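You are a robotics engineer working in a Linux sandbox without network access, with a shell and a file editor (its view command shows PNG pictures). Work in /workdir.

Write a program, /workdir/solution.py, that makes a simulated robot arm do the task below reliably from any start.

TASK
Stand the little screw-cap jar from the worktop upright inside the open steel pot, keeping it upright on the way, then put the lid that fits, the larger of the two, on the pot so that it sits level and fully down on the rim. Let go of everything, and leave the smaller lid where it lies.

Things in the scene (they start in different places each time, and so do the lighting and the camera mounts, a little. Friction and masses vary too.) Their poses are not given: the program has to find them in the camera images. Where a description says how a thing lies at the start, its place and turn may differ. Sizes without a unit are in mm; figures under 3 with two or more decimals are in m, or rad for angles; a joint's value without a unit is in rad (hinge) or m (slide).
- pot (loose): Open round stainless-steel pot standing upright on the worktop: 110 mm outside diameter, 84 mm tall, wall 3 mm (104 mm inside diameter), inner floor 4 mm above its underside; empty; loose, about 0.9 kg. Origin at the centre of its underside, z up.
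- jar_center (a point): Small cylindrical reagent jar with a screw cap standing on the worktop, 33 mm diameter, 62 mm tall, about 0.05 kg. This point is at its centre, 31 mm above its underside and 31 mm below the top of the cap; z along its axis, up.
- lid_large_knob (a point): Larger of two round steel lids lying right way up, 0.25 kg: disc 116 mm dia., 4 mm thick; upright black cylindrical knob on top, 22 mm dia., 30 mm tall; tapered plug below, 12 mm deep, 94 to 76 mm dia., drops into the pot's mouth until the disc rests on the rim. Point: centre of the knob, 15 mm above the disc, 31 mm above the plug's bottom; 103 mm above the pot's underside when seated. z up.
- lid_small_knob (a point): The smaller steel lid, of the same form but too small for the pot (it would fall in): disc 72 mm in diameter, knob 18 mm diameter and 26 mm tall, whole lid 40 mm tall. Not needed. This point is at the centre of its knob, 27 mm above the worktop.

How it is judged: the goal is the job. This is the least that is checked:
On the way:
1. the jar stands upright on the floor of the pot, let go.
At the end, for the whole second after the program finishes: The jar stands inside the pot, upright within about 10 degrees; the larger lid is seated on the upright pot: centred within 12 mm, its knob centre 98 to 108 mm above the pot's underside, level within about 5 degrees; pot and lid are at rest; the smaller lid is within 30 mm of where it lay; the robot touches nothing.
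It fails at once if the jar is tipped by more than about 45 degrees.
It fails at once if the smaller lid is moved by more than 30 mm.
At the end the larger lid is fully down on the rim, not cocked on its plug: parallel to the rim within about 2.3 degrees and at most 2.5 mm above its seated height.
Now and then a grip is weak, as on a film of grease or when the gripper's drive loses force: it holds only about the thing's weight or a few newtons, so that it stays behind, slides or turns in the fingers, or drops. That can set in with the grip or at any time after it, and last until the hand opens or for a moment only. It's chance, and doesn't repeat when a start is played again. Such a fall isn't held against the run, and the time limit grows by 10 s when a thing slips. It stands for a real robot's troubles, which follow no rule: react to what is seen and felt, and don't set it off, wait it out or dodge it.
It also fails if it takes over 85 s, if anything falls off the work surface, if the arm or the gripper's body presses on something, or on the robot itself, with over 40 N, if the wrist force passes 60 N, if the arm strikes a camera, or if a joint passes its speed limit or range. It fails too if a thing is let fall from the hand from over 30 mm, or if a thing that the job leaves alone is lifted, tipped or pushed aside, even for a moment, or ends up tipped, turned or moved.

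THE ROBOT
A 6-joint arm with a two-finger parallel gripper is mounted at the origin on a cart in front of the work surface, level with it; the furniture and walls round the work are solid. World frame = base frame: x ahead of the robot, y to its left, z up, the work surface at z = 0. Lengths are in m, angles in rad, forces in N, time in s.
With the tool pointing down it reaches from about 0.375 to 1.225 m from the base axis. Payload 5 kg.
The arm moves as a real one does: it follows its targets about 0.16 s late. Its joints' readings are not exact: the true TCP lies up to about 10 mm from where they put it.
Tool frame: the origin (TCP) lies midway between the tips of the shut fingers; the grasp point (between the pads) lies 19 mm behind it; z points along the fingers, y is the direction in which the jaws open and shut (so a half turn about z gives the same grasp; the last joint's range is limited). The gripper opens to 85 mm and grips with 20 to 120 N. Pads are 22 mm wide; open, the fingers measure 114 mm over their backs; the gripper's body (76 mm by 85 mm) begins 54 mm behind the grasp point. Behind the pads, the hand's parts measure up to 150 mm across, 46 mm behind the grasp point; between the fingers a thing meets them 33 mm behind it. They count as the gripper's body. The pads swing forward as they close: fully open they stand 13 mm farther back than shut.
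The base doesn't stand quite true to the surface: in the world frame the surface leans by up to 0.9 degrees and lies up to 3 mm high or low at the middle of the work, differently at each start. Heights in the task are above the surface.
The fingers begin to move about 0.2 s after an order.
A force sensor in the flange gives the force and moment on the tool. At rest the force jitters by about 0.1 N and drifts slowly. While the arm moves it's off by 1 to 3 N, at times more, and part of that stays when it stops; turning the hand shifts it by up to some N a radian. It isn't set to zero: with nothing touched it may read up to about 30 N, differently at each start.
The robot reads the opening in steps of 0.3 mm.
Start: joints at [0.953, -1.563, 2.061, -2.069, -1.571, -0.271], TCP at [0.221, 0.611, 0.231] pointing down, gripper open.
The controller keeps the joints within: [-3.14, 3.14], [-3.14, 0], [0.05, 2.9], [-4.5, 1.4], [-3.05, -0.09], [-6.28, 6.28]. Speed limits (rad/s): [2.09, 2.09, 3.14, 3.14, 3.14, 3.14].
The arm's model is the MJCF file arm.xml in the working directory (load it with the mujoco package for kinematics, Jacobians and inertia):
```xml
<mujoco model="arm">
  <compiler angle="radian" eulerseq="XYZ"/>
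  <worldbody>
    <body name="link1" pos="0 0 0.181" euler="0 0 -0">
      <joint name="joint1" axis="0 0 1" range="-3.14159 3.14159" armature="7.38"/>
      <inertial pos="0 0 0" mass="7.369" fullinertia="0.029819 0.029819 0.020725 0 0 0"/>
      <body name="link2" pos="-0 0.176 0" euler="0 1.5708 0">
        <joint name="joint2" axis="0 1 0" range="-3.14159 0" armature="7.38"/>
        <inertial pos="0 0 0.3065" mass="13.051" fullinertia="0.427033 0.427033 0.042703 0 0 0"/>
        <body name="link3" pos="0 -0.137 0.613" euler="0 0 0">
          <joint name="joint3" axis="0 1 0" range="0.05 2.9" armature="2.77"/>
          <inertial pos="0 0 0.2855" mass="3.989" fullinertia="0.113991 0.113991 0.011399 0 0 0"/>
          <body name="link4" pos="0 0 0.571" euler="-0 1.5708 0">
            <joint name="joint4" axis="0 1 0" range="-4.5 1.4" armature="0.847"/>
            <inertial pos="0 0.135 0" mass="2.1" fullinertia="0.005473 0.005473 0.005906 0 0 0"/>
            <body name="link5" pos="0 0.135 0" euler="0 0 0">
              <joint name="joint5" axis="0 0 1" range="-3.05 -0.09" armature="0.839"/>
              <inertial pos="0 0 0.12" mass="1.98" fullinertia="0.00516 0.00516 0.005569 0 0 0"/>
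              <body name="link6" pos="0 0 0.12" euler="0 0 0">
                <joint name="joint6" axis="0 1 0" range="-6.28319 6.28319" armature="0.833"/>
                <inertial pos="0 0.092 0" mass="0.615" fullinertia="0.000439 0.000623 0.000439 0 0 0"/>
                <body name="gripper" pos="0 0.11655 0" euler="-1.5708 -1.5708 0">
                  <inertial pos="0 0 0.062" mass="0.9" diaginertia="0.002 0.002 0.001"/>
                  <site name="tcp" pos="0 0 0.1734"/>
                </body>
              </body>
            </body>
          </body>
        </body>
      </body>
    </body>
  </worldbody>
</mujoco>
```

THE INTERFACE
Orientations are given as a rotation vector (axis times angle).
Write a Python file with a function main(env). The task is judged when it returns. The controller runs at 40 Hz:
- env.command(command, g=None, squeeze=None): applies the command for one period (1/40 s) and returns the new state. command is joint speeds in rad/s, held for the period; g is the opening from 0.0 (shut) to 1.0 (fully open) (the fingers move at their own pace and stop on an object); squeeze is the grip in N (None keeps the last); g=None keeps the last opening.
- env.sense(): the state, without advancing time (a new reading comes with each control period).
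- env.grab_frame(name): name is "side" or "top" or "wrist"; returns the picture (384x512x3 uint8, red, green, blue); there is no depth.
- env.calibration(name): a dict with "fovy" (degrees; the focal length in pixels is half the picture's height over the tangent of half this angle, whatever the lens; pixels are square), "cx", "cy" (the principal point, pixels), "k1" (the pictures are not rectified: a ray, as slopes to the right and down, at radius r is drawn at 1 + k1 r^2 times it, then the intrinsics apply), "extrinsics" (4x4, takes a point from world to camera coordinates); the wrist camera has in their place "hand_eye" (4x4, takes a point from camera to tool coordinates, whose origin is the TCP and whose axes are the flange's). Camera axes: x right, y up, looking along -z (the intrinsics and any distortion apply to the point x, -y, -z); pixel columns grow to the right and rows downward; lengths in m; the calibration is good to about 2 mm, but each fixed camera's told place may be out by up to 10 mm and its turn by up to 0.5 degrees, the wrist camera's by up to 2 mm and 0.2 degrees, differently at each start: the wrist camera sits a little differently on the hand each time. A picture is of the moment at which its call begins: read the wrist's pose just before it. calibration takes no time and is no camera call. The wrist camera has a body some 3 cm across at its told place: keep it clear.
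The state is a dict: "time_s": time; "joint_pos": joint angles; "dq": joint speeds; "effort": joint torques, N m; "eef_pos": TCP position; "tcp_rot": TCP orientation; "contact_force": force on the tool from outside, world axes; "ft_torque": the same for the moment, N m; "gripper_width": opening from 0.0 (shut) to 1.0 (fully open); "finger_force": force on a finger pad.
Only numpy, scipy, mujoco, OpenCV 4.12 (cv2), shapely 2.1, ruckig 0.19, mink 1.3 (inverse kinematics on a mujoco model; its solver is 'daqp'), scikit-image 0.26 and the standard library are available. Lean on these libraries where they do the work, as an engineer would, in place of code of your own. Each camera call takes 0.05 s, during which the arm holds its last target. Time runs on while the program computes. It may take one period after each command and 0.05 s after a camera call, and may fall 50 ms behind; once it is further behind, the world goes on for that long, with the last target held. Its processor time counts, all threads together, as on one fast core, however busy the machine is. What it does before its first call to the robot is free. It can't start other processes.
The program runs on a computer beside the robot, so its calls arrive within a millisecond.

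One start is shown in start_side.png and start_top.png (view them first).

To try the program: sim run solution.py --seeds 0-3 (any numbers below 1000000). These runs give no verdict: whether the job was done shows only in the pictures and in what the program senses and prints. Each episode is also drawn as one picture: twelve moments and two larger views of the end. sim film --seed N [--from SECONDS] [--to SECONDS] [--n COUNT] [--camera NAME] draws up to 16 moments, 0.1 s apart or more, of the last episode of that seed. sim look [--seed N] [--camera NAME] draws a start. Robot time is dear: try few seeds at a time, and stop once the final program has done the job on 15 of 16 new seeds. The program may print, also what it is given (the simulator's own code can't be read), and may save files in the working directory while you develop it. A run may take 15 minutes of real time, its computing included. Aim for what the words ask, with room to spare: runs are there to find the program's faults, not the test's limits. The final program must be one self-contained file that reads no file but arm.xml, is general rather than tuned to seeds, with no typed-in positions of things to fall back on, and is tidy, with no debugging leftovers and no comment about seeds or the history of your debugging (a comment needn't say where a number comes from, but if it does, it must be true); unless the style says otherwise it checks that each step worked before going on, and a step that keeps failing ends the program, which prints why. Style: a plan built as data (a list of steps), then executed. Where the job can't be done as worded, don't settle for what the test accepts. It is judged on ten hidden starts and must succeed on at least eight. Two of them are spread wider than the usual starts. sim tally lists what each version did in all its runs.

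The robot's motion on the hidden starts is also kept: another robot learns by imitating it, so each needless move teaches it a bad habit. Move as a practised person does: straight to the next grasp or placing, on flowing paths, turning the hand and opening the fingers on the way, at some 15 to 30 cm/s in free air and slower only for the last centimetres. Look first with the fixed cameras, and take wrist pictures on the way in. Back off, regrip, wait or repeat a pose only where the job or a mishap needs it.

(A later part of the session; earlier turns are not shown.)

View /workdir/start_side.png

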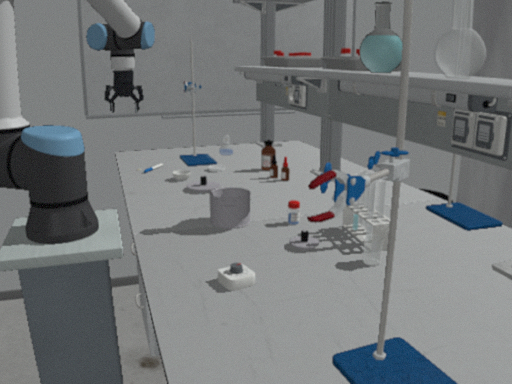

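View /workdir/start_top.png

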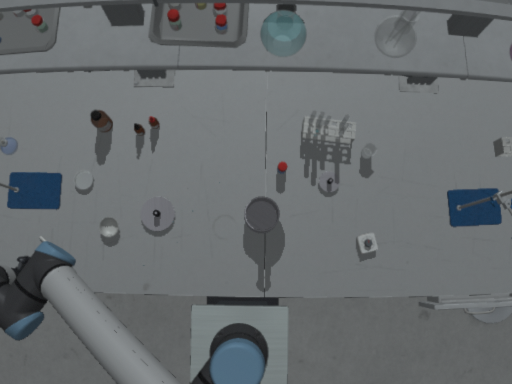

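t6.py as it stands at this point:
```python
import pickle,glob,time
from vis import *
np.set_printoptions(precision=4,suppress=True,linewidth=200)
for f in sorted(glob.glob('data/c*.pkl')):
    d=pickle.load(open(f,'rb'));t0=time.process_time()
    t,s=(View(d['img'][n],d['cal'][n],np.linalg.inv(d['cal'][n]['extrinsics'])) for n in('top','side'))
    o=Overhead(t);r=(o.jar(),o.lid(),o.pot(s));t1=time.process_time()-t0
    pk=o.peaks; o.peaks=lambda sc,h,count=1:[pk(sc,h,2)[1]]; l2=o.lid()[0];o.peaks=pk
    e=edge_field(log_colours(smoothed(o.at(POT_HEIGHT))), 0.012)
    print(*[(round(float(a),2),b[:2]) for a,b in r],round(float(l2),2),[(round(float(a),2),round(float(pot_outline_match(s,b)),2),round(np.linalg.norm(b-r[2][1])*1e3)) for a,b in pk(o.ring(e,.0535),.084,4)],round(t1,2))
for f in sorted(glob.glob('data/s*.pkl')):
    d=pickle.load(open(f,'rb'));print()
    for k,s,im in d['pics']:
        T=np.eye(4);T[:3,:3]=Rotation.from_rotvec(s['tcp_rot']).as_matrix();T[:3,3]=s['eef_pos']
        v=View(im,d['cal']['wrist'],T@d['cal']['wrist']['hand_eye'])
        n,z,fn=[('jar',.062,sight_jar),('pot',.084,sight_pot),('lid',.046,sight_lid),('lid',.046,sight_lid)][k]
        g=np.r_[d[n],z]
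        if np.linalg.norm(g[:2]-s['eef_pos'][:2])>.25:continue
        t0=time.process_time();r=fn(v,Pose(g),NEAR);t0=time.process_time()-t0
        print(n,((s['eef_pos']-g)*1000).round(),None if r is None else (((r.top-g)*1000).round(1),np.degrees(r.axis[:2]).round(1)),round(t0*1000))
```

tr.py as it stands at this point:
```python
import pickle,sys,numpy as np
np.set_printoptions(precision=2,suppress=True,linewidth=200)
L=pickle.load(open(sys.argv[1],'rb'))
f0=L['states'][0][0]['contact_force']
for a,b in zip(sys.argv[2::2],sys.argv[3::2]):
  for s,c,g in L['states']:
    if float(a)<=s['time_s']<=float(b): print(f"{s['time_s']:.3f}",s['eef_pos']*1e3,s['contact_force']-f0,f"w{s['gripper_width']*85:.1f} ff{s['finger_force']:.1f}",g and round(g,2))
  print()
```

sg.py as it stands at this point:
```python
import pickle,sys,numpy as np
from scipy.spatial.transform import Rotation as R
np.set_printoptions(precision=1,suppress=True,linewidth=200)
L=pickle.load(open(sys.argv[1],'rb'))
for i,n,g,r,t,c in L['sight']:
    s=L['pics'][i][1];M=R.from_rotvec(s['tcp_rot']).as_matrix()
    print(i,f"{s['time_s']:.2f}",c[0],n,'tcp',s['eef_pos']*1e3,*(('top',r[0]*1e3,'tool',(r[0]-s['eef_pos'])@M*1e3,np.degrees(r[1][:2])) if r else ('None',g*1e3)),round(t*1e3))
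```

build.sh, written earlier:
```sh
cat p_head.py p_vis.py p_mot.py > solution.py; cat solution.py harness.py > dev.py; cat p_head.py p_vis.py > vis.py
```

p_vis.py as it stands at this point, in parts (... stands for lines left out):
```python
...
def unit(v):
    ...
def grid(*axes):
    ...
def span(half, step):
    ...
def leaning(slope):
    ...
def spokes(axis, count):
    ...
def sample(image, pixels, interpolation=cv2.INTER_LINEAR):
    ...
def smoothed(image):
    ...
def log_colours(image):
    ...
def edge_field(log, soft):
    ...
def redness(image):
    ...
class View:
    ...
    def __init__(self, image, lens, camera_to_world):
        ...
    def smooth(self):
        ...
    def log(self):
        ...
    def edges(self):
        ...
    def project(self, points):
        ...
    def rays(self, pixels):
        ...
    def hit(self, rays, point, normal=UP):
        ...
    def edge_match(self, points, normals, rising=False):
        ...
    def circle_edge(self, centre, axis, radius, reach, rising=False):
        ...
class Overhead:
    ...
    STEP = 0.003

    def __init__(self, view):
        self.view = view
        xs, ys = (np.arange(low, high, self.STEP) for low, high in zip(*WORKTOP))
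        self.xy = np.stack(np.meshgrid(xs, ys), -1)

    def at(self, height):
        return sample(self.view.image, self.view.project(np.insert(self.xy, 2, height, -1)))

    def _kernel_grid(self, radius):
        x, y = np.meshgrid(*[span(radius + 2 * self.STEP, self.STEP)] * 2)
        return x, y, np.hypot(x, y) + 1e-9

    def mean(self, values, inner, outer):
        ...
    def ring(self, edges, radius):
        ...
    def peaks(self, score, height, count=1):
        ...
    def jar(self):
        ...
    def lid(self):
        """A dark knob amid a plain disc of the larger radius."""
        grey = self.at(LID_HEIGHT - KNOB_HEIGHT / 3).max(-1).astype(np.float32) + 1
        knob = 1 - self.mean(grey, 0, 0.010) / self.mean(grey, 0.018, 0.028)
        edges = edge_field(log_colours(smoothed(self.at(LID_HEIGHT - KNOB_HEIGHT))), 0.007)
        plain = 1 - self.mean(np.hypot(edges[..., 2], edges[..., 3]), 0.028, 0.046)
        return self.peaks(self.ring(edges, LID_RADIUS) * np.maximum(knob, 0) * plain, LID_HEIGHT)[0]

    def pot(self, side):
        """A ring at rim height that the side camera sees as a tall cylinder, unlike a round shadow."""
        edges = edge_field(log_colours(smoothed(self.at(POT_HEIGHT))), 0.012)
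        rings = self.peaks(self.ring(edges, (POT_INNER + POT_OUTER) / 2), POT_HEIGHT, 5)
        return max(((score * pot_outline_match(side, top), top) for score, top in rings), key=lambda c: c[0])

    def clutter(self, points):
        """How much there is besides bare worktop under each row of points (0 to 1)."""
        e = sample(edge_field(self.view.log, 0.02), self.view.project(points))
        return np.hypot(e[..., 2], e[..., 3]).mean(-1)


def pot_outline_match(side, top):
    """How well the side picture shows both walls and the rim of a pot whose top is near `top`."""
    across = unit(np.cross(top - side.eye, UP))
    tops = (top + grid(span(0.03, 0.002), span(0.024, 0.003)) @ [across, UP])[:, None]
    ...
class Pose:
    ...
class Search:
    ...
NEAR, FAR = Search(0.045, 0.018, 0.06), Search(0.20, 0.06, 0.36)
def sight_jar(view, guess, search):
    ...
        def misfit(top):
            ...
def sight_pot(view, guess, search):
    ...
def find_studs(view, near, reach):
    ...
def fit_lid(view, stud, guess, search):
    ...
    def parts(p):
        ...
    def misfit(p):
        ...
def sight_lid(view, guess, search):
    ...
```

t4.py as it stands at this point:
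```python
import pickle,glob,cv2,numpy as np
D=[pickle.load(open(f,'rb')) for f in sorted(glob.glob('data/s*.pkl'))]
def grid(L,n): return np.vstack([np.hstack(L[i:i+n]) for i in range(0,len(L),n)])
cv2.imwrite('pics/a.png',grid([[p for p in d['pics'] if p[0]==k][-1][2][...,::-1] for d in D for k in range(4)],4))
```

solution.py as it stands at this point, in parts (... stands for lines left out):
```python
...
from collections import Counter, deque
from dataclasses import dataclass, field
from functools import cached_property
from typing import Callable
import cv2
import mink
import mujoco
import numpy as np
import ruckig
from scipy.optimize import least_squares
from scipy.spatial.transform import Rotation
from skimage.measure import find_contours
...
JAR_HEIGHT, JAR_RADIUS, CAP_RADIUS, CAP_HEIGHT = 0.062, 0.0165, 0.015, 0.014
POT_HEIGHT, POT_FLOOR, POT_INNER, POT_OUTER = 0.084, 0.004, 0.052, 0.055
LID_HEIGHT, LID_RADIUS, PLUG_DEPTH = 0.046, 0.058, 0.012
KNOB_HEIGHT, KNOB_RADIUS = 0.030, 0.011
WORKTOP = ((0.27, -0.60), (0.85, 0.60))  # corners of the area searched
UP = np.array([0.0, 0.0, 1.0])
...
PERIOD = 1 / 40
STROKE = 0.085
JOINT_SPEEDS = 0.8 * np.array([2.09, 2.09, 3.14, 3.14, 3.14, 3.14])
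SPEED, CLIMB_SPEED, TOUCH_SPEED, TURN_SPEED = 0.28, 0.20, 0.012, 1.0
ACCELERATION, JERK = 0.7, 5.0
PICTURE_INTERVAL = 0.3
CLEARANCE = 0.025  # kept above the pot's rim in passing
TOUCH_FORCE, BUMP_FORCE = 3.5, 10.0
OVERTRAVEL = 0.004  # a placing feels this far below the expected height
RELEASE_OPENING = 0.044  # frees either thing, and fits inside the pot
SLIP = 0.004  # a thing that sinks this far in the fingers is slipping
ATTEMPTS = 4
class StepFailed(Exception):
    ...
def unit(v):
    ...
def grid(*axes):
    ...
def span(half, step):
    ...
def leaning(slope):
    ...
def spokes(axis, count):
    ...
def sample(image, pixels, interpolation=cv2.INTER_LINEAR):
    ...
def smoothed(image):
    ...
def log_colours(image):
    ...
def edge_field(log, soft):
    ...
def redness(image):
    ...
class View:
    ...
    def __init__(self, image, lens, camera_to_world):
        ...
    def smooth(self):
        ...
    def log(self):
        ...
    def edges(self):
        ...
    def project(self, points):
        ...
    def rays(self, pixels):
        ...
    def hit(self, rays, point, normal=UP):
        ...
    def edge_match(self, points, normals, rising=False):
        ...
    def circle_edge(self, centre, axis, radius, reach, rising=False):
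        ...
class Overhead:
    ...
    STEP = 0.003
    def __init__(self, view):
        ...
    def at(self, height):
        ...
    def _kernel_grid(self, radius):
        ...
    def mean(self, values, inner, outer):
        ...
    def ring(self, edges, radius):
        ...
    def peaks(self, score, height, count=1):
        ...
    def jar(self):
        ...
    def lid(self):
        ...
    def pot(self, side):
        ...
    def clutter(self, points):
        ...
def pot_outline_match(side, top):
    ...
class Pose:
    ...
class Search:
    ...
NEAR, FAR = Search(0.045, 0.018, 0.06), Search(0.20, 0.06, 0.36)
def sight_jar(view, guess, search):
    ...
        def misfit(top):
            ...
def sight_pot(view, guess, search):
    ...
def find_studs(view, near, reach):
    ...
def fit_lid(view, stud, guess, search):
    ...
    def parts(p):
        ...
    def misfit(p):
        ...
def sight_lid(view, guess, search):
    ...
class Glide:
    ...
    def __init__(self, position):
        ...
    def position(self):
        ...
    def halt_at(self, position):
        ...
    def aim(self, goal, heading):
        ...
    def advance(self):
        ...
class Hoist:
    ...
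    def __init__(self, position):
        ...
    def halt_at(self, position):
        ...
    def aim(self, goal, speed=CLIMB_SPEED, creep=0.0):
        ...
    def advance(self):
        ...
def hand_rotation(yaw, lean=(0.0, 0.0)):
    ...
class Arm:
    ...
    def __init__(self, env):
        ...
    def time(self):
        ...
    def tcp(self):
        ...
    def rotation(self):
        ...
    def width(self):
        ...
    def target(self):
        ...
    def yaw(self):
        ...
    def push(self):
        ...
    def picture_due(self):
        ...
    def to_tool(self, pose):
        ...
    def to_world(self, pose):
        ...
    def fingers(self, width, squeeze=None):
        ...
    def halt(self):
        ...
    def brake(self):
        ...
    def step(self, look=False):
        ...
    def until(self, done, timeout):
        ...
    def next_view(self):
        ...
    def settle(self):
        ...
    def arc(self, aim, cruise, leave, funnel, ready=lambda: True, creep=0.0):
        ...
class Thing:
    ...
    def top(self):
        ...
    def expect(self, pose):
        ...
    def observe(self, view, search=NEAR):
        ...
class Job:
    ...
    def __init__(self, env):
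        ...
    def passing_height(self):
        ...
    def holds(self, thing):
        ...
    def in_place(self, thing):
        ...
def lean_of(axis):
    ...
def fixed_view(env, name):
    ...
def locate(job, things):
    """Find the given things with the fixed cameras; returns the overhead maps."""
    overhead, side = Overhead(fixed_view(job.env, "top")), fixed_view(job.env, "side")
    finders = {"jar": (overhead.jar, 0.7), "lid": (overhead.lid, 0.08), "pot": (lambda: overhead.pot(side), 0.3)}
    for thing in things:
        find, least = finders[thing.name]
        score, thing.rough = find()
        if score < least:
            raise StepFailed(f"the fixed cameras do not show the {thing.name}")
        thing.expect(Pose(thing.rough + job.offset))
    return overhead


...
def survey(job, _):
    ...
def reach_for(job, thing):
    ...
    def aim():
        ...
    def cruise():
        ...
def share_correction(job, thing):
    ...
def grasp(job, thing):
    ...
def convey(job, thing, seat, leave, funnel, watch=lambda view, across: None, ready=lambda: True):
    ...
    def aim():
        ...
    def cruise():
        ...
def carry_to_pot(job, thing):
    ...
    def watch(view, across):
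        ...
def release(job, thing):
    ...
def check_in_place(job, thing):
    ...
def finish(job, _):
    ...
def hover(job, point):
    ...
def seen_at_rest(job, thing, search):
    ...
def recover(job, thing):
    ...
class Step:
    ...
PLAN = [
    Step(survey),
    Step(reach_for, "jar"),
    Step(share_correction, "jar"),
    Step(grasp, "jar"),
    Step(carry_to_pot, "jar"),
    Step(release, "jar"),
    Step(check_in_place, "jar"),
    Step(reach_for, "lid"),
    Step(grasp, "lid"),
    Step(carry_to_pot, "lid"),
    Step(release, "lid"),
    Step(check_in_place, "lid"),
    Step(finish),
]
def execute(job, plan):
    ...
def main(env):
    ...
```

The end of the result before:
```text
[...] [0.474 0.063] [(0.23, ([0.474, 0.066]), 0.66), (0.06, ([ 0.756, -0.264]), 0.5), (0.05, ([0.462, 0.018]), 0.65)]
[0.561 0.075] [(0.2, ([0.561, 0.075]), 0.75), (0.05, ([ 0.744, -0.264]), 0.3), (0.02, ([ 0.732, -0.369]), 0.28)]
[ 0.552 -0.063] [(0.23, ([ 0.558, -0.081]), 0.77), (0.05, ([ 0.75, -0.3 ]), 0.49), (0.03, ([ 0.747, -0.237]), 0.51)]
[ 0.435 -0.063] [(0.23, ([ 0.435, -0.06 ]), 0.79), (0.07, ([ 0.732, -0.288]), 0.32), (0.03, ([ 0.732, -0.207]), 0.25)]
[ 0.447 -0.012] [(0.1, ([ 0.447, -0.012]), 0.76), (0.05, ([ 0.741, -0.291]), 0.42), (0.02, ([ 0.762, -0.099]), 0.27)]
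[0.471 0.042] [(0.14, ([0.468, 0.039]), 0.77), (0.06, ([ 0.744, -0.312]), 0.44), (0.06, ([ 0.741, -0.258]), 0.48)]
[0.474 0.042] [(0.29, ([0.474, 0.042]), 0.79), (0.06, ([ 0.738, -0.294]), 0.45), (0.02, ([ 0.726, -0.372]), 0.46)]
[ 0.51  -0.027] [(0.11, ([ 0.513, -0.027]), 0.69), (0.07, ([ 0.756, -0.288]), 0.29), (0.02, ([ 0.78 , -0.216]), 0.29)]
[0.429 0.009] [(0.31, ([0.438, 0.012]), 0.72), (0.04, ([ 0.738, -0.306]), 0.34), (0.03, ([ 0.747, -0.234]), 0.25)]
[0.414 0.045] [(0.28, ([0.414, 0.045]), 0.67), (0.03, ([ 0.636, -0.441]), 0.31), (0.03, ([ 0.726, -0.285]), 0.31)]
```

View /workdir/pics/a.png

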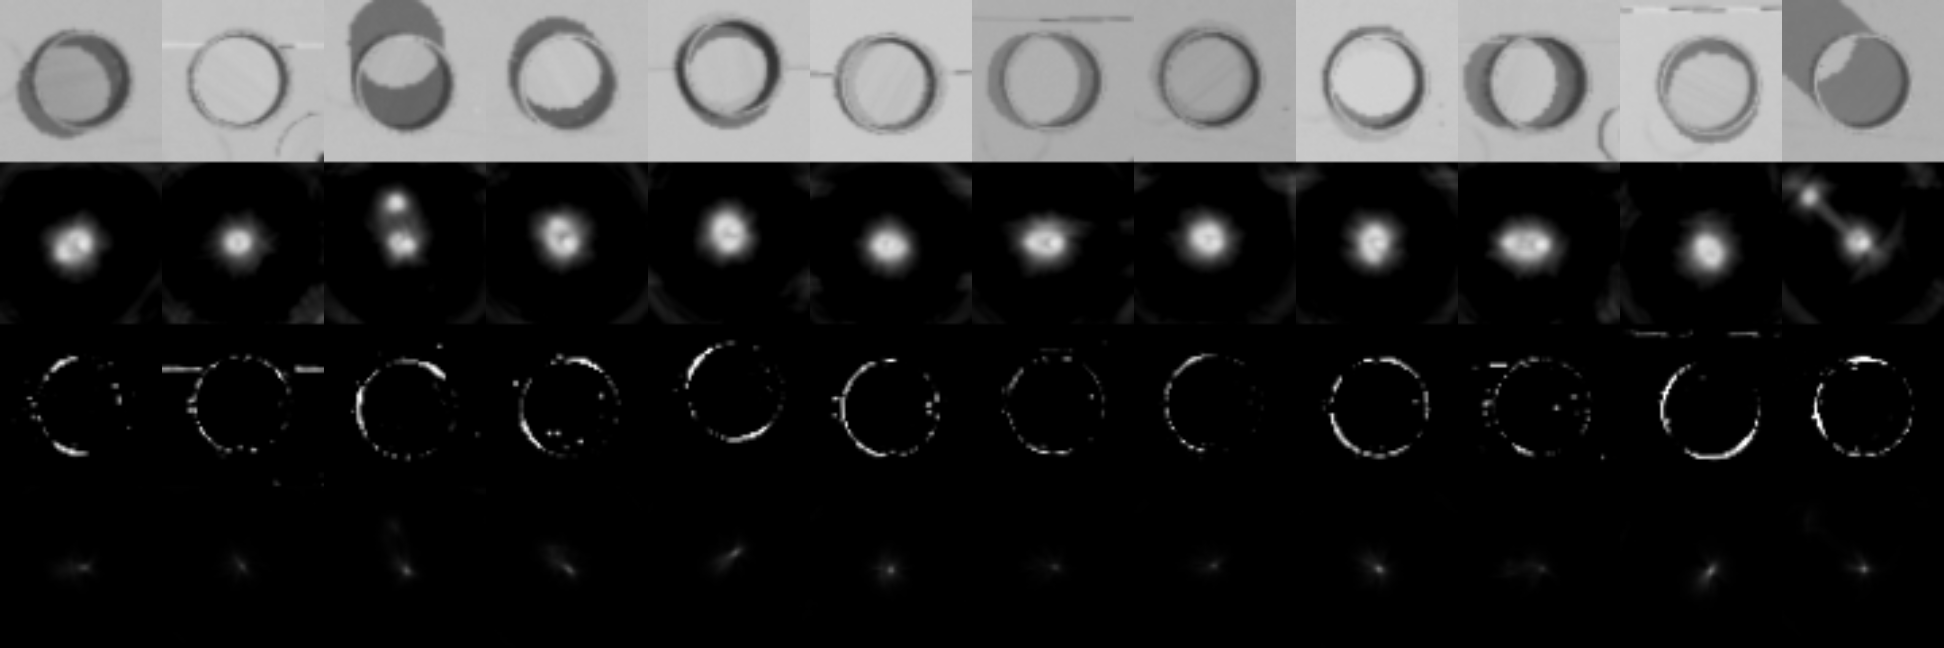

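```bash
cd /workdir; python3 - <<'E'
s=open('p_vis.py').read()
a=s.index('    def pot(self, side)');b=s.index('    def clutter')
s=s[:a]+'''    def pot(self, side):
        """A ring with a thin light rim that the side camera sees as a tall cylinder, unlike a round shadow."""
        radius = (POT_INNER + POT_OUTER) / 2
        edges = edge_field(log_colours(smoothed(self.at(POT_HEIGHT))), 0.012)
        grey = log_colours(self.view.image.mean(-1, dtype=np.float32))
        lines = np.clip(cv2.morphologyEx(grey, cv2.MORPH_TOPHAT, np.ones((3, 3))) / 0.08 - 0.25, 0, 1)
        rim = self.mean(self.at(POT_HEIGHT, lines), radius - 0.002, radius + 0.002)
        rings = self.peaks(self.ring(edges, radius) * (0.15 + rim), POT_HEIGHT, 4)
        return max(((score * pot_outline_match(side, top), top) for score, top in rings), key=lambda c: c[0])

'''+s[b:]
s=s.replace('''    def at(self, height):
        return sample(self.view.image, self.view.project(np.insert(self.xy, 2, height, -1)))
''','''    def at(self, height, image=None):
        pixels = self.view.project(np.insert(self.xy, 2, height, -1))
        return sample(self.view.image if image is None else image, pixels)
''')
open('p_vis.py','w').write(s)
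s=open('p_mot.py').read()
s=s.replace("overhead.pot(side), 0.3)","overhead.pot(side), 0.08)")
open('p_mot.py','w').write(s)
E
sh build.sh;  OMP_NUM_THREADS=1 OPENBLAS_NUM_THREADS=1 python3 t6.py | sed 's/array//g' | head -12 | cut -c1-100; sim run dev.py --seeds 0-3
```

```text
(0.91, ([0.642, 0.186])) (0.41, ([0.411, 0.303])) (0.21, ([0.504, 0.078])) 0.04 [(0.91, 0.26, 281), 
(0.93, ([ 0.504, -0.36 ])) (0.16, ([0.561, 0.045])) (0.18, ([ 0.453, -0.048])) 0.05 [(0.85, 0.69, 4)
(0.93, ([ 0.57, -0.06])) (0.34, ([ 0.606, -0.21 ])) (0.23, ([0.474, 0.066])) 0.05 [(0.88, 0.66, 3), 
(0.93, ([0.609, 0.345])) (0.27, ([ 0.51 , -0.111])) (0.25, ([0.561, 0.075])) 0.05 [(0.89, 0.75, 0), 
(0.92, ([0.573, 0.15 ])) (0.27, ([ 0.57 , -0.282])) (0.27, ([ 0.558, -0.081])) 0.06 [(0.86, 0.75, 19
(0.9, ([ 0.684, -0.03 ])) (0.4, ([0.531, 0.258])) (0.28, ([ 0.435, -0.06 ])) 0.06 [(0.87, 0.78, 3), 
(0.84, ([0.564, 0.09 ])) (0.2, ([ 0.561, -0.402])) (0.18, ([ 0.447, -0.012])) 0.06 [(0.9, 0.76, 0), 
(0.93, ([ 0.591, -0.381])) (0.32, ([ 0.684, -0.006])) (0.21, ([0.468, 0.039])) 0.06 [(0.87, 0.77, 4)
(0.93, ([ 0.615, -0.117])) (0.29, ([ 0.597, -0.222])) (0.33, ([0.474, 0.042])) 0.06 [(0.88, 0.79, 0)
(0.94, ([ 0.609, -0.156])) (0.23, ([0.66 , 0.213])) (0.17, ([ 0.513, -0.027])) 0.06 [(0.92, 0.7, 3),
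(0.88, ([0.615, 0.168])) (0.26, ([ 0.48 , -0.267])) (0.31, ([0.438, 0.012])) 0.04 [(0.86, 0.72, 9), 
(0.91, ([0.477, 0.276])) (0.17, ([0.585, 0.027])) (0.28, ([0.414, 0.045])) 0.04 [(0.87, 0.67, 0), (0
seed 0: ran (20.41 s, 0.11 s of it while the program computed)
  peaks (forces smoothed over 0.04 s; joint_speed as a share of its limit): {'wrist_N': 15.96, 'joint_speed': 0.29}
  printed:
     0.00- 0.00 survey  tcp [220.9 611.3 231.3] w 85.1 ff 0 push [ 0. -0. -0.] yaw 25
     0.00- 2.60 reach_for jar tcp [608.8 341.8  69.8] w 60.1 ff 0 push [-0.1 -0.3 -2.2] top [608.9 341.7  74.4] n 2 lean [0. 0.]
     2.60- 3.02 grasp jar tcp [609.1 341.8  53.7] w 31.7 ff 30 push [0.5 0.4 3.7] grip [ -0.2  -0.  -20.7] pot [560.9  71.7  96.4] 0
     3.02- 3.25 carry_to_pot jar tcp [608.6 341.6  59.7] w 32.3 ff 10 push [ 0.4 -0.  -3.4] grip [  1.    0.9 -21.8] pot [560.9  71.7  96.4] 0
    carry_to_pot: the jar is slipping
     3.25- 5.80 recover jar tcp [607.8 342.3  49.6] w 44.0 ff 0 push [-0.   0.1 -0.1] top [608.4 341.7  74.5] n 1 lean [0. 0.]
     5.80- 6.15 reach_for jar tcp [608.6 341.9  58.2] w 57.0 ff 0 push [0.6 0.5 0.3] top [608.4 341.7  74.5] n 1 lean [0. 0.]
     6.15- 6.58 grasp jar tcp [608.6 341.7  53.8] w 31.7 ff 30 push [0.4 0.5 2.2] grip [ -0.2  -0.  -20.7] pot [560.9  71.7  96.4] 0
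     6.58- 6.83 carry_to_pot jar tcp [608.1 341.5  62.7] w 32.3 ff 10 push [ 0.7 -0.2 -4.2] grip [  0.7   0.9 -21.9] pot [560.9  71.7  96.4] 0
    carry_to_pot: the jar is slipping
     6.83- 9.03 recover jar tcp [607.6 342.3  60.9] w 44.0 ff 0 push [0.  0.1 0.2] top [608.  341.5  74.5] n 1 lean [0. 0.]
     9.03- 9.47 reach_for jar tcp [608.3 341.6  65.1] w 60.1 ff 0 push [ 0.9 -0.4  0.5] top [608.  341.5  74.5] n 1 lean [0. 0.]
     9.47- 9.90 grasp jar tcp [608.2 341.5  53.9] w 31.7 ff 30 push [0.  0.4 2.9] grip [ -0.3  -0.1 -20.6] pot [560.9  71.7  96.4] 0
     9.90-12.81 carry_to_pot jar tcp [558.3  70.   54.5] w 31.7 ff 31 push [-0.3  2.2 11.1] grip [  0.8   0.9 -22.5] pot [559.3  69.6  95. ] 3
    13.06-13.36 check_in_place jar tcp [558.   70.   71.1] w 44.0 ff 0 push [-0.3  0.2 -2.1] top [559.2  69.3  76. ] n 1 lean [0. 0.] rel [-0.1 -0.2 -1. ]
    13.36-14.88 reach_for lid tcp [ 507.7 -116.    44.4] w 44.0 ff 0 push [ 0.1 -0.2 -2.3] top [ 507.4 -115.7   51.1] n 3 lean [-0.3  0.1]
    14.88-15.26 grasp lid tcp [ 507.4 -115.7   28.4] w 20.6 ff 40 push [-1.8 -0.  12.3] grip [ -0.   -0.  -22.7] pot [559.3  69.6  95. ] 3
    15.26-18.11 carry_to_pot lid tcp [558.5  70.1 102.7] w 20.6 ff 40 push [-0.5  0.2  6. ] grip [  0.4   0.7 -23.9] pot [559.3  69.6  95. ] 3
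    18.36-18.66 check_in_place lid tcp [558.3  70.1 119.3] w 44.0 ff 0 push [-0.2  0.4 -2. ] top [559.2  69.3 126.1] n 1 lean [-0.9 -0.3] rel [-0.1 -0.2 -2.9]
    Done: the jar stands in the pot and the lid is on.
    data/r8257735361675.pkl
seed 1: ran (14.44 s, 0.57 s of it while the program computed)
  peaks (forces smoothed over 0.04 s; joint_speed as a share of its limit): {'wrist_N': 15.87, 'joint_speed': 0.3}
  printed:
     0.00- 0.00 survey  tcp [220.9 611.3 231.3] w 85.1 ff 0 push [-0.  0.  0.] yaw 8
     0.00- 3.29 reach_for jar tcp [655.6 169.1  61. ] w 60.1 ff 0 push [ 0.1  1.  -2.4] top [655.7 168.9  66.2] n 3 lean [0. 0.]
     3.29- 3.72 grasp jar tcp [655.9 168.9  45.5] w 31.7 ff 30 push [0.4 0.3 2.9] grip [ -0.2  -0.  -20.7] pot [517.7  60.9  88.2] 0
     3.72- 6.55 carry_to_pot jar tcp [512.8  58.1  50.1] w 31.7 ff 31 push [0.3 1.6 9.5] grip [  1.4  -1.1 -22.8] pot [514.   59.4  90.9] 3
     6.80- 7.10 check_in_place jar tcp [512.5  58.1  66.7] w 44.0 ff 0 push [-1.  -0.1 -1.7] top [513.8  59.4  72. ] n 1 lean [0. 0.] rel [-0.3  0.1 -0.9]
     7.10- 8.80 reach_for lid tcp [425.5 289.4  45.1] w 44.0 ff 0 push [ 0.1 -1.  -1.8] top [424.9 290.2  51.5] n 4 lean [-1.   0.4]
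     8.80- 9.18 grasp lid tcp [424.9 290.1  28.8] w 20.6 ff 41 push [-4.1 -0.6 14.7] grip [  0.   -0.  -22.7] pot [514.   59.4  90.9] 3
     9.18-12.07 carry_to_pot lid tcp [514.5  58.3 100.5] w 20.6 ff 40 push [-0.2  0.7  3.8] grip [ -0.4  -1.2 -22.7] pot [514.   59.4  90.9] 3
    12.32-12.62 check_in_place lid tcp [514.3  58.4 117.1] w 44.0 ff 0 push [-0.2  0.8 -1.5] top [514.5  59.6 123.4] n 1 lean [-0.7  0.5] rel [ 0.4  0.2 -1.4]
    Done: the jar stands in the pot and the lid is on.
    data/r8237493269464.pkl
seed 2: ran (14.84 s, 0.24 s of it while the program computed)
  peaks (forces smoothed over 0.04 s; joint_speed as a share of its limit): {'wrist_N': 19.54, 'joint_speed': 0.29}
  printed:
     0.00- 0.00 survey  tcp [220.9 611.3 231.3] w 85.1 ff 0 push [0. 0. 0.] yaw 27
     0.00- 3.89 reach_for jar tcp [565.6 -71.   56.9] w 60.1 ff 0 push [-0.3  1.  -2.3] top [565.4 -69.9  63.9] n 3 lean [0. 0.]
     3.89- 4.32 grasp jar tcp [565.6 -70.1  43.2] w 32.0 ff 30 push [-0.6  0.6  5.4] grip [ -0.1  -0.2 -20.7] pot [469.4  56.1  85.9] 0
     4.32- 7.04 carry_to_pot jar tcp [466.9  55.7  47.4] w 32.0 ff 31 push [-2.6  0.1 15.9] grip [  1.6   0.5 -23.4] pot [468.4  56.   88.8] 4
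     7.29- 7.59 check_in_place jar tcp [466.7  55.7  64.1] w 44.0 ff 0 push [ 1.2 -0.1 -1.3] top [468.5  55.5  71.6] n 1 lean [0. 0.] rel [ 0.1 -0.5  0.8]
     7.59- 9.52 reach_for lid tcp [ 601.2 -220.6   43.6] w 44.0 ff 0 push [-0.9  0.2 -1.5] top [ 601.2 -220.6   51.9] n 2 lean [-1.3 -0.2]
     9.52- 9.89 grasp lid tcp [ 601.2 -220.6   29.2] w 20.3 ff 41 push [-1.1  0.3 11.3] grip [  0.   -0.  -22.8] pot [468.4  56.   88.8] 4
     9.89-12.57 carry_to_pot lid tcp [468.2  56.  102.9] w 20.3 ff 40 push [-3.1  0.2 11.2] grip [  0.   -0.  -22.8] pot [468.4  56.   88.8] 4
    12.82-13.44 check_in_place lid tcp [468.7  55.9 169.5] w 44.0 ff 0 push [-0.3  0.   1.6] top [470.4  56.2 122.1] n 1 lean [1.2 1.1] rel [ 2.   0.2 -0.8]
    Done: the jar stands in the pot and the lid is on.
    data/r8261872712591.pkl
seed 3: ran (15.71 s, 0.26 s of it while the program computed)
  peaks (forces smoothed over 0.04 s; joint_speed as a share of its limit): {'wrist_N': 21.19, 'joint_speed': 0.37}
  printed:
     0.00- 0.00 survey  tcp [220.9 611.3 231.3] w 85.1 ff 0 push [-0. -0.  0.] yaw -18
     0.00- 4.67 reach_for jar tcp [ 504.7 -361.4   57.3] w 60.1 ff 0 push [-0.6  0.8 -2.4] top [ 504.8 -361.5   64.4] n 2 lean [0. 0.]
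     4.67- 5.10 grasp jar tcp [ 504.9 -361.7   43.6] w 31.7 ff 30 push [0.3 0.  4.4] grip [ -0.2  -0.1 -20.7] pot [453.8 -49.5  86.4] 0
     5.10- 8.45 carry_to_pot jar tcp [455.7 -45.1  46.9] w 31.7 ff 31 push [-2.5  0.8 16.7] grip [  1.5   0.3 -22.6] pot [456.9 -45.8  87.5] 1
     8.70- 9.00 check_in_place jar tcp [455.4 -45.   63.5] w 44.0 ff 0 push [ 0.9 -0.8 -2.1] top [456.8 -46.1  69.9] n 1 lean [0. 0.] rel [-0.1 -0.3  0.3]
     9.00-10.32 reach_for lid tcp [563.1  47.5  42. ] w 44.0 ff 0 push [-1.6 -0.8 -1.9] top [562.9  48.9  49.4] n 2 lean [-1.9 -0.1]
    10.32-10.70 grasp lid tcp [563.   48.8  26.7] w 20.6 ff 40 push [-4.2 -0.2 14.9] grip [ -0.1  -0.  -22.7] pot [456.9 -45.8  87.5] 1
    10.70-13.32 carry_to_pot lid tcp [457.9 -45.8  96.4] w 20.6 ff 41 push [-2.9  1.7 15.4] grip [ -0.9   0.3 -23.3] pot [456.9 -45.8  87.5] 1
    13.57-13.88 check_in_place lid tcp [457.7 -45.7 113. ] w 44.0 ff 0 push [-0.8 -0.9 -1.5] top [457.4 -46.1 120. ] n 1 lean [-1.9  0.7] rel [ 0.5 -0.3 -1.5]
    Done: the jar stands in the pot and the lid is on.
    data/r8237428107809.pkl
seed 0 drawn, picture: /workdir/pics/film_22_0.png
seed 1 drawn, picture: /workdir/pics/film_22_1.png
seed 2 drawn, picture: /workdir/pics/film_22_2.png
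seed 3 drawn, picture: /workdir/pics/film_22_3.png
4 run
```

```bash
cd /workdir; python3 tr.py data/r8257735361675.pkl 2.95 4.6 6.55 7.2; python3 sg.py data/r8261872712591.pkl;  python3 sg.py data/r8237428107809.pkl
cat > pv.py <<'E'
import pickle,sys,cv2,numpy as np
T=[]
for a in sys.argv[1:]:
    f,ids=a.split(':');L=pickle.load(open(f if '/' in f else f'data/r{f}.pkl','rb'))
    for i in ids.split(','):
        im=cv2.convertScaleAbs(L['pics'][int(i)][2][...,::-1],alpha=1.25);cv2.putText(im,f'{f[-8:]} {i} t={L["pics"][int(i)][1]["time_s"]:.2f}',(5,20),0,.6,(0,255,255));T.append(im)
while len(T)%4:T.append(T[0]*0)
cv2.imwrite('pics/a.png',np.vstack([np.hstack(T[i:i+4]) for i in range(0,len(T),4)]))
E
```

```text
2.950 [608.87 341.72  53.69] [ 6.77 -4.45 -0.21] w39.6 ff0.0 0.0
2.975 [608.91 341.7   53.64] [ 6.62 -4.68 -0.13] w35.8 ff0.0 0.0
3.000 [608.94 341.69  53.57] [ 4.17 -5.47 15.38] w32.0 ff18.2 0.0
3.025 [609.12 341.8   53.72] [ 7.14 -3.99  2.45] w31.7 ff30.1 0.0
3.050 [609.13 341.84  53.75] [ 6.4  -4.53  3.23] w31.7 ff30.3 0.0
3.125 [608.97 341.75  54.  ] [ 6.9  -4.4  -1.34] w31.7 ff30.0 0.0
3.150 [608.88 341.73  54.25] [ 7.1  -4.68 -1.67] w31.7 ff30.0 0.0
3.175 [608.84 341.67  54.81] [ 6.71 -4.71 -2.62] w31.7 ff30.0 0.0
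3.200 [608.66 341.68  55.83] [ 6.36 -4.96 -2.34] w31.7 ff30.0 0.0
3.225 [608.59 341.65  57.49] [ 6.7  -5.18 -1.88] w32.0 ff25.0 0.0
3.250 [608.55 341.62  59.75] [ 6.82 -4.83 -1.86] w32.3 ff10.1 0.0
3.275 [608.57 341.57  62.6 ] [ 6.49 -4.22 -1.92] w32.6 ff6.3 0.0
3.300 [608.58 341.6   66.03] [ 6.43 -4.58 -2.73] w32.6 ff6.1 0.0
3.325 [608.58 341.64  69.8 ] [ 7.03 -5.07 -2.1 ] w32.6 ff6.0 0.0
3.350 [608.67 341.63  73.98] [ 6.35 -5.36 -1.23] w32.6 ff5.6 0.0
3.375 [608.75 341.71  78.49] [ 6.33 -5.01 -1.75] w32.6 ff5.6 0.0
3.450 [608.47 341.85  93.26] [ 5.92 -4.38  1.06] w32.6 ff5.5 0.0
3.475 [608.54 342.01  98.12] [ 6.84 -3.94  0.84] w32.6 ff5.5 0.0
3.500 [608.45 342.1  102.46] [ 7.   -3.82 -1.52] w32.6 ff5.5 0.0
3.525 [608.29 342.11 106.65] [ 6.96 -4.19 -1.34] w32.6 ff5.5 0.0
3.550 [608.2  342.12 110.78] [ 6.52 -4.81 -0.82] w32.6 ff5.5 0.0
3.575 [608.13 342.18 114.53] [ 6.42 -4.6  -0.24] w32.6 ff5.5 0.0
3.600 [608.13 342.21 117.84] [ 6.08 -4.61 -0.63] w32.6 ff5.5 0.0
3.625 [608.17 342.22 120.66] [ 6.48 -5.08 -0.44] w32.6 ff5.5 0.0
3.650 [608.13 342.28 122.83] [ 6.38 -4.39  0.09] w32.6 ff5.5 0.0
3.675 [608.15 342.26 124.42] [ 6.28 -4.15  0.37] w32.6 ff5.5 0.0
3.700 [608.16 342.26 125.41] [ 6.47 -4.33  0.46] w32.6 ff5.5 0.0
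3.725 [608.16 342.31 125.71] [ 6.21 -4.5   0.29] w32.6 ff5.5 0.0
3.800 [608.27 342.32 122.19] [ 7.05 -4.77 -0.01] w32.6 ff5.5 0.0
3.825 [608.07 342.28 119.91] [ 6.51 -5.01 -0.69] w32.6 ff5.5 0.0
3.850 [607.99 342.26 117.44] [ 6.37 -4.78  2.04] w32.6 ff5.5 0.0
3.875 [608.11 342.32 114.26] [ 7.06 -4.3   1.14] w32.6 ff5.5 0.0
3.900 [608.17 342.33 110.38] [ 6.89 -4.9  -0.09] w32.6 ff5.5 0.0
3.925 [608.03 342.29 106.08] [ 5.93 -3.97 -0.29] w32.6 ff5.5 0.0
3.950 [608.02 342.29 101.68] [ 6.46 -4.2  -0.64] w32.6 ff5.5 0.0
3.975 [607.95 342.23  97.21] [ 6.72 -4.63 -0.96] w32.6 ff5.5 0.0
4.000 [607.77 342.18  92.85] [ 5.76 -3.64 -1.23] w32.6 ff5.5 0.0
4.025 [607.71 342.15  88.76] [ 6.5  -3.59 -1.26] w32.6 ff5.5 0.0
4.050 [607.69 342.16  85.03] [ 6.7  -4.26 -1.59] w32.6 ff5.5 0.0
4.125 [607.56 342.11  75.48] [ 7.01 -5.4  -1.79] w32.6 ff5.5 0.0
4.150 [607.46 342.1   73.04] [ 6.35 -4.19 -1.76] w32.6 ff5.5 0.0
4.175 [607.43 342.05  70.92] [ 6.43 -4.44 -0.94] w32.6 ff5.5 0.0
4.200 [607.41 342.11  69.07] [ 6.75 -4.38 -0.62] w32.6 ff5.5 0.0
4.225 [607.44 342.08  67.37] [ 7.3  -4.85 -0.79] w32.6 ff5.5 0.0
4.250 [607.51 342.09  65.88] [ 7.27 -4.76 -0.56] w32.6 ff5.5 0.0
4.275 [607.51 342.1   64.55] [ 7.11 -4.58 -0.77] w32.6 ff5.5 0.0
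4.300 [607.54 342.08  63.37] [ 7.02 -4.58 -1.13] w32.6 ff5.5 0.0
4.325 [607.57 342.14  62.36] [ 6.18 -4.45 -1.61] w32.6 ff5.5 0.0
4.350 [607.63 342.09  61.48] [ 6.37 -5.   -1.56] w32.6 ff5.5 0.0
4.375 [607.59 342.12  60.67] [ 6.32 -4.41 -1.21] w32.6 ff5.5 0.0
4.400 [607.59 342.11  59.95] [ 5.89 -4.48 -1.09] w32.6 ff5.5 0.0
4.425 [607.63 342.15  59.41] [ 6.3  -4.34 -1.16] w32.6 ff5.5 0.0
4.450 [607.64 342.13  58.83] [ 6.66 -4.34 -1.27] w32.6 ff5.5 0.0
4.475 [607.63 342.13  58.41] [ 6.8  -4.08 -1.05] w32.6 ff5.5 0.0
4.500 [607.67 342.12  57.98] [ 6.85 -4.62 -0.56] w32.6 ff5.5 0.0
4.525 [607.66 342.19  57.61] [ 6.63 -4.3  -0.43] w32.6 ff5.5 0.0
4.550 [607.64 342.18  57.22] [ 6.82 -4.29 -0.34] w32.6 ff5.5 0.0
4.575 [607.7  342.14  56.92] [ 6.57 -4.51 -0.73] w32.6 ff5.5 0.0
4.600 [607.68 342.16  56.59] [ 6.75 -4.37 -0.51] w32.6 ff5.5 0.0

6.550 [608.47 341.67  53.65] [ 4.1  -5.25 15.51] w32.0 ff18.2 0.0
6.575 [608.65 341.72  53.79] [ 7.08 -3.93  1.62] w31.7 ff30.1 0.0
6.600 [608.68 341.75  53.82] [ 6.66 -4.34  2.73] w31.7 ff30.3 0.0
6.675 [608.49 341.7   54.07] [ 6.42 -4.09 -0.67] w31.7 ff30.0 0.0
6.700 [608.4  341.68  54.32] [ 7.07 -3.88 -1.  ] w31.7 ff30.0 0.0
6.725 [608.34 341.64  54.87] [ 7.2  -4.23 -2.19] w31.7 ff30.0 0.0
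6.750 [608.2  341.56  55.9 ] [ 6.59 -4.08 -1.96] w31.7 ff30.0 0.0
6.775 [608.13 341.55  57.58] [ 6.18 -4.57 -2.56] w31.7 ff30.0 0.0
6.800 [608.11 341.54  59.85] [ 5.9  -4.35 -2.54] w32.0 ff25.0 0.0
6.825 [608.07 341.53  62.67] [ 7.12 -4.47 -2.34] w32.3 ff9.8 0.0
6.850 [608.07 341.57  66.05] [ 7.28 -4.41 -1.72] w32.6 ff4.3 0.0
6.875 [608.11 341.59  69.9 ] [ 6.63 -4.34 -1.18] w32.6 ff4.1 0.0
6.900 [608.17 341.6   74.06] [ 6.1  -4.87  0.41] w32.6 ff3.7 0.0
6.925 [608.25 341.64  78.53] [ 6.04 -4.01 -1.2 ] w31.3 ff27.3 0.0
7.000 [608.14 341.83  93.32] [ 6.23 -4.24  0.04] w30.1 ff61.1 0.0
7.025 [608.31 341.98  98.22] [ 7.23 -4.91  0.41] w30.1 ff61.1 0.0
7.050 [608.34 342.02 102.61] [ 6.69 -5.06 -0.55] w30.1 ff61.1 0.0
7.075 [608.14 342.1  106.81] [ 6.56 -4.24 -0.08] w30.1 ff61.1 0.0
7.100 [608.01 342.14 110.85] [ 6.44 -3.76  0.28] w30.1 ff61.1 0.0
7.125 [607.99 342.21 114.64] [ 6.14 -4.18  1.06] w30.1 ff61.1 0.0
7.150 [607.98 342.25 117.94] [ 6.6  -4.38  1.03] w30.1 ff61.1 0.0
7.175 [607.99 342.31 120.75] [ 6.46 -3.85  0.54] w30.1 ff61.1 0.0
7.200 [608.02 342.33 123.  ] [ 6.8  -3.73  0.31] w30.1 ff61.1 0.0

2 2.64 reach_for sight_jar tcp [464.7 143.8 150. ] None [570. -60.  62.] 4
3 2.99 reach_for sight_jar tcp [509.8  57.  136.9] top [566.1 -72.7  63.5] tool [-27.1 138.8  73.4] [0. 0.] 10
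4 3.32 reach_for sight_jar tcp [549.5 -21.6 125.3] top [565.2 -71.5  62.2] tool [-11.3  51.   63.1] [0. 0.] 4
5 3.67 reach_for sight_jar tcp [566.2 -69.7  96.3] top [564.8 -69.7  62.4] tool [-1.3 -0.7 33.9] [0. 0.] 8
6 4.34 carry_to_pot sight_jar tcp [565.6 -70.1  43.1] top [567.1 -69.8  66.3] tool [  1.4   0.5 -23.1] [0. 0.] 8
7 4.69 carry_to_pot sight_jar tcp [565.3 -69.9  72.6] top [566.9 -69.8  95.7] tool [  1.4   0.5 -23.1] [0. 0.] 8
8 5.04 carry_to_pot sight_jar tcp [557.2 -58.9 137.1] top [558.7 -58.6 160.2] tool [  1.5   0.4 -23.1] [0. 0.] 4
8 5.04 carry_to_pot sight_pot tcp [557.2 -58.9 137.1] top [465.7  58.8  82.8] tool [ -28.2 -146.4   54.1] [0. 0.] 40
9 5.37 carry_to_pot sight_jar tcp [513.3  -2.8 147.3] top [514.9  -2.5 170.6] tool [  1.6   0.5 -23.3] [0. 0.] 24
9 5.37 carry_to_pot sight_pot tcp [513.3  -2.8 147.3] top [466.9  57.2  84.3] tool [-14.  -74.5  62.9] [0. 0.] 548
10 5.72 carry_to_pot sight_jar tcp [470.   51.1 147.8] top [471.5  51.4 171. ] tool [  1.5   0.5 -23.2] [0. 0.] 4
10 5.72 carry_to_pot sight_pot tcp [470.   51.1 147.8] top [468.3  55.8  86.8] tool [ 0.7 -5.  61. ] [0. 0.] 40
11 6.07 carry_to_pot sight_jar tcp [466.8  56.3 127.1] top [468.4  56.6 150.5] tool [  1.6   0.5 -23.4] [0. 0.] 4
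11 6.07 carry_to_pot sight_pot tcp [466.8  56.3 127.1] top [468.4  55.6  86.4] tool [ 1.   1.3 40.7] [0. 0.] 40
12 7.59 check_in_place sight_jar tcp [466.7  55.7  64.1] top [468.5  55.5  71.6] tool [ 1.6  1.  -7.5] [0. 0.] 7
13 8.32 reach_for sight_lid tcp [502.2 -15.7 123.9] None [ 601.4 -219.9   47.9] 7
14 8.67 reach_for sight_lid tcp [ 544.9 -103.3  124.1] top [ 601.1 -219.9   53.4] tool [ -2.9 129.4  70.6] [-0.7 -0.8] 20
15 9.02 reach_for sight_lid tcp [ 585.6 -187.2  122.7] top [ 601.1 -220.8   50.9] tool [-1.5 36.9 71.8] [-1.6  0.1] 28
16 9.92 carry_to_pot sight_lid tcp [ 601.4 -220.8   29.3] None [ 601.4 -220.7   52.1] 12
17 10.27 carry_to_pot sight_lid tcp [ 601.  -220.5   58.5] None [ 601.  -220.5   81.3] 12
18 10.59 carry_to_pot sight_lid tcp [ 596.7 -210.7  120. ] None [ 596.6 -210.6  142.8] 15
19 10.92 carry_to_pot sight_lid tcp [ 567.  -148.6  136.7] None [ 566.9 -148.6  159.4] 12
20 11.27 carry_to_pot sight_lid tcp [524.7 -60.5 137.1] None [524.7 -60.5 159.8] 12
21 11.59 carry_to_pot sight_lid tcp [486.7  18.4 137. ] None [486.7  18.4 159.8] 8
22 11.92 carry_to_pot sight_lid tcp [469.4  54.1 130.5] None [469.4  54.1 153.3] 8
23 13.12 check_in_place sight_lid tcp [468.1  56.  119.6] None [468.2  56.  125.7] 12
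24 13.44 check_in_place sight_lid tcp [468.7  55.9 169.5] top [470.4  56.2 122.1] tool [ 1.6  0.5 47.4] [1.2 1.1] 27
2 3.48 reach_for sight_jar tcp [ 439.4 -136.5  143.2] None [ 504. -360.   62.] 92
3 3.83 reach_for sight_jar tcp [ 466.7 -230.6  133.2] top [ 504.4 -361.7   64.5] tool [ 51.4 126.3  68.7] [0. 0.] 16
4 4.17 reach_for sight_jar tcp [ 493.  -321.6  123.2] top [ 504.9 -361.5   64.2] tool [21. 36. 59.] [0. 0.] 16
5 5.12 carry_to_pot sight_jar tcp [ 504.9 -361.7   43.6] top [ 506.1 -362.3   65.8] tool [  1.3   0.2 -22.1] [0. 0.] 8
6 5.47 carry_to_pot sight_jar tcp [ 504.7 -361.5   73. ] top [ 505.9 -362.1   95.4] tool [  1.3   0.2 -22.3] [0. 0.] 12
7 5.80 carry_to_pot sight_jar tcp [ 502.6 -350.8  134.4] top [ 503.8 -351.4  156.9] tool [  1.3   0.3 -22.5] [0. 0.] 4
8 6.15 carry_to_pot sight_jar tcp [ 489.8 -276.   150.8] top [ 491.1 -276.7  173.3] tool [  1.4   0.3 -22.6] [0. 0.] 11
9 6.50 carry_to_pot sight_jar tcp [ 476.  -179.5  150.9] top [ 477.2 -180.2  173.5] tool [  1.4   0.3 -22.6] [0. 0.] 8
9 6.50 carry_to_pot sight_pot tcp [ 476.  -179.5  150.9] None [453.8 -49.5  86.4] 164
10 6.85 carry_to_pot sight_jar tcp [462.  -87.  150.8] top [463.3 -87.7 173.5] tool [  1.4   0.3 -22.6] [0. 0.] 7
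10 6.85 carry_to_pot sight_pot tcp [462.  -87.  150.8] top [456.9 -45.8  84.6] tool [-17.4 -37.7  66.2] [0. 0.] 32
11 7.17 carry_to_pot sight_jar tcp [453.3 -49.9 149.3] top [454.6 -50.6 171.9] tool [  1.4   0.3 -22.6] [0. 0.] 5
11 7.17 carry_to_pot sight_pot tcp [453.3 -49.9 149.3] None [456.9 -45.8  84.6] 39
12 7.53 carry_to_pot sight_jar tcp [456.  -45.5 128.1] top [457.2 -46.2 150.7] tool [  1.5   0.3 -22.6] [0. 0.] 8
12 7.53 carry_to_pot sight_pot tcp [456.  -45.5 128.1] None [456.9 -45.8  84.6] 37
13 9.00 check_in_place sight_jar tcp [455.4 -45.   63.5] top [456.8 -46.1  69.9] tool [ 1.6  0.6 -6.4] [0. 0.] 8
14 9.32 reach_for sight_lid tcp [459.6 -42.4 115.2] None [561.8  43.5  48.4] 8
15 9.65 reach_for sight_lid tcp [501.2  -7.8 122.7] top [563.3  47.   49.6] tool [ 42.4 -71.2  73.1] [-1.5 -1.4] 35
16 10.00 reach_for sight_lid tcp [555.   38.5 102. ] top [562.8  49.6  50.2] tool [  4.  -13.   51.7] [-2.2  0.6] 28
17 10.72 carry_to_pot sight_lid tcp [563.1  48.8  26.7] top [562.3  48.7  50.4] tool [ -0.7   0.3 -23.7] [-2.5  0.6] 24
18 11.05 carry_to_pot sight_lid tcp [562.6  48.9  51.3] top [562.4  48.6  76.2] tool [ -0.1   0.3 -24.8] [-0.7  0.3] 52
19 11.40 carry_to_pot sight_lid tcp [560.8  46.7 117.1] top [559.8  46.7 140.4] tool [ -1.    0.3 -23.2] [-2.6  0.7] 36
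20 11.75 carry_to_pot sight_lid tcp [519.1   9.  134.8] top [518.    9.  158.1] tool [ -1.    0.4 -23.3] [-2.4  0.5] 36
21 12.07 carry_to_pot sight_lid tcp [468.3 -36.7 135.2] top [467.3 -36.7 158.5] tool [ -0.9   0.3 -23.3] [-2.4  0.5] 64
22 13.88 check_in_place sight_lid tcp [457.7 -45.7 113. ] top [457.4 -46.1 120. ] tool [-0.2  0.4 -7. ] [-1.9  0.7] 28
```

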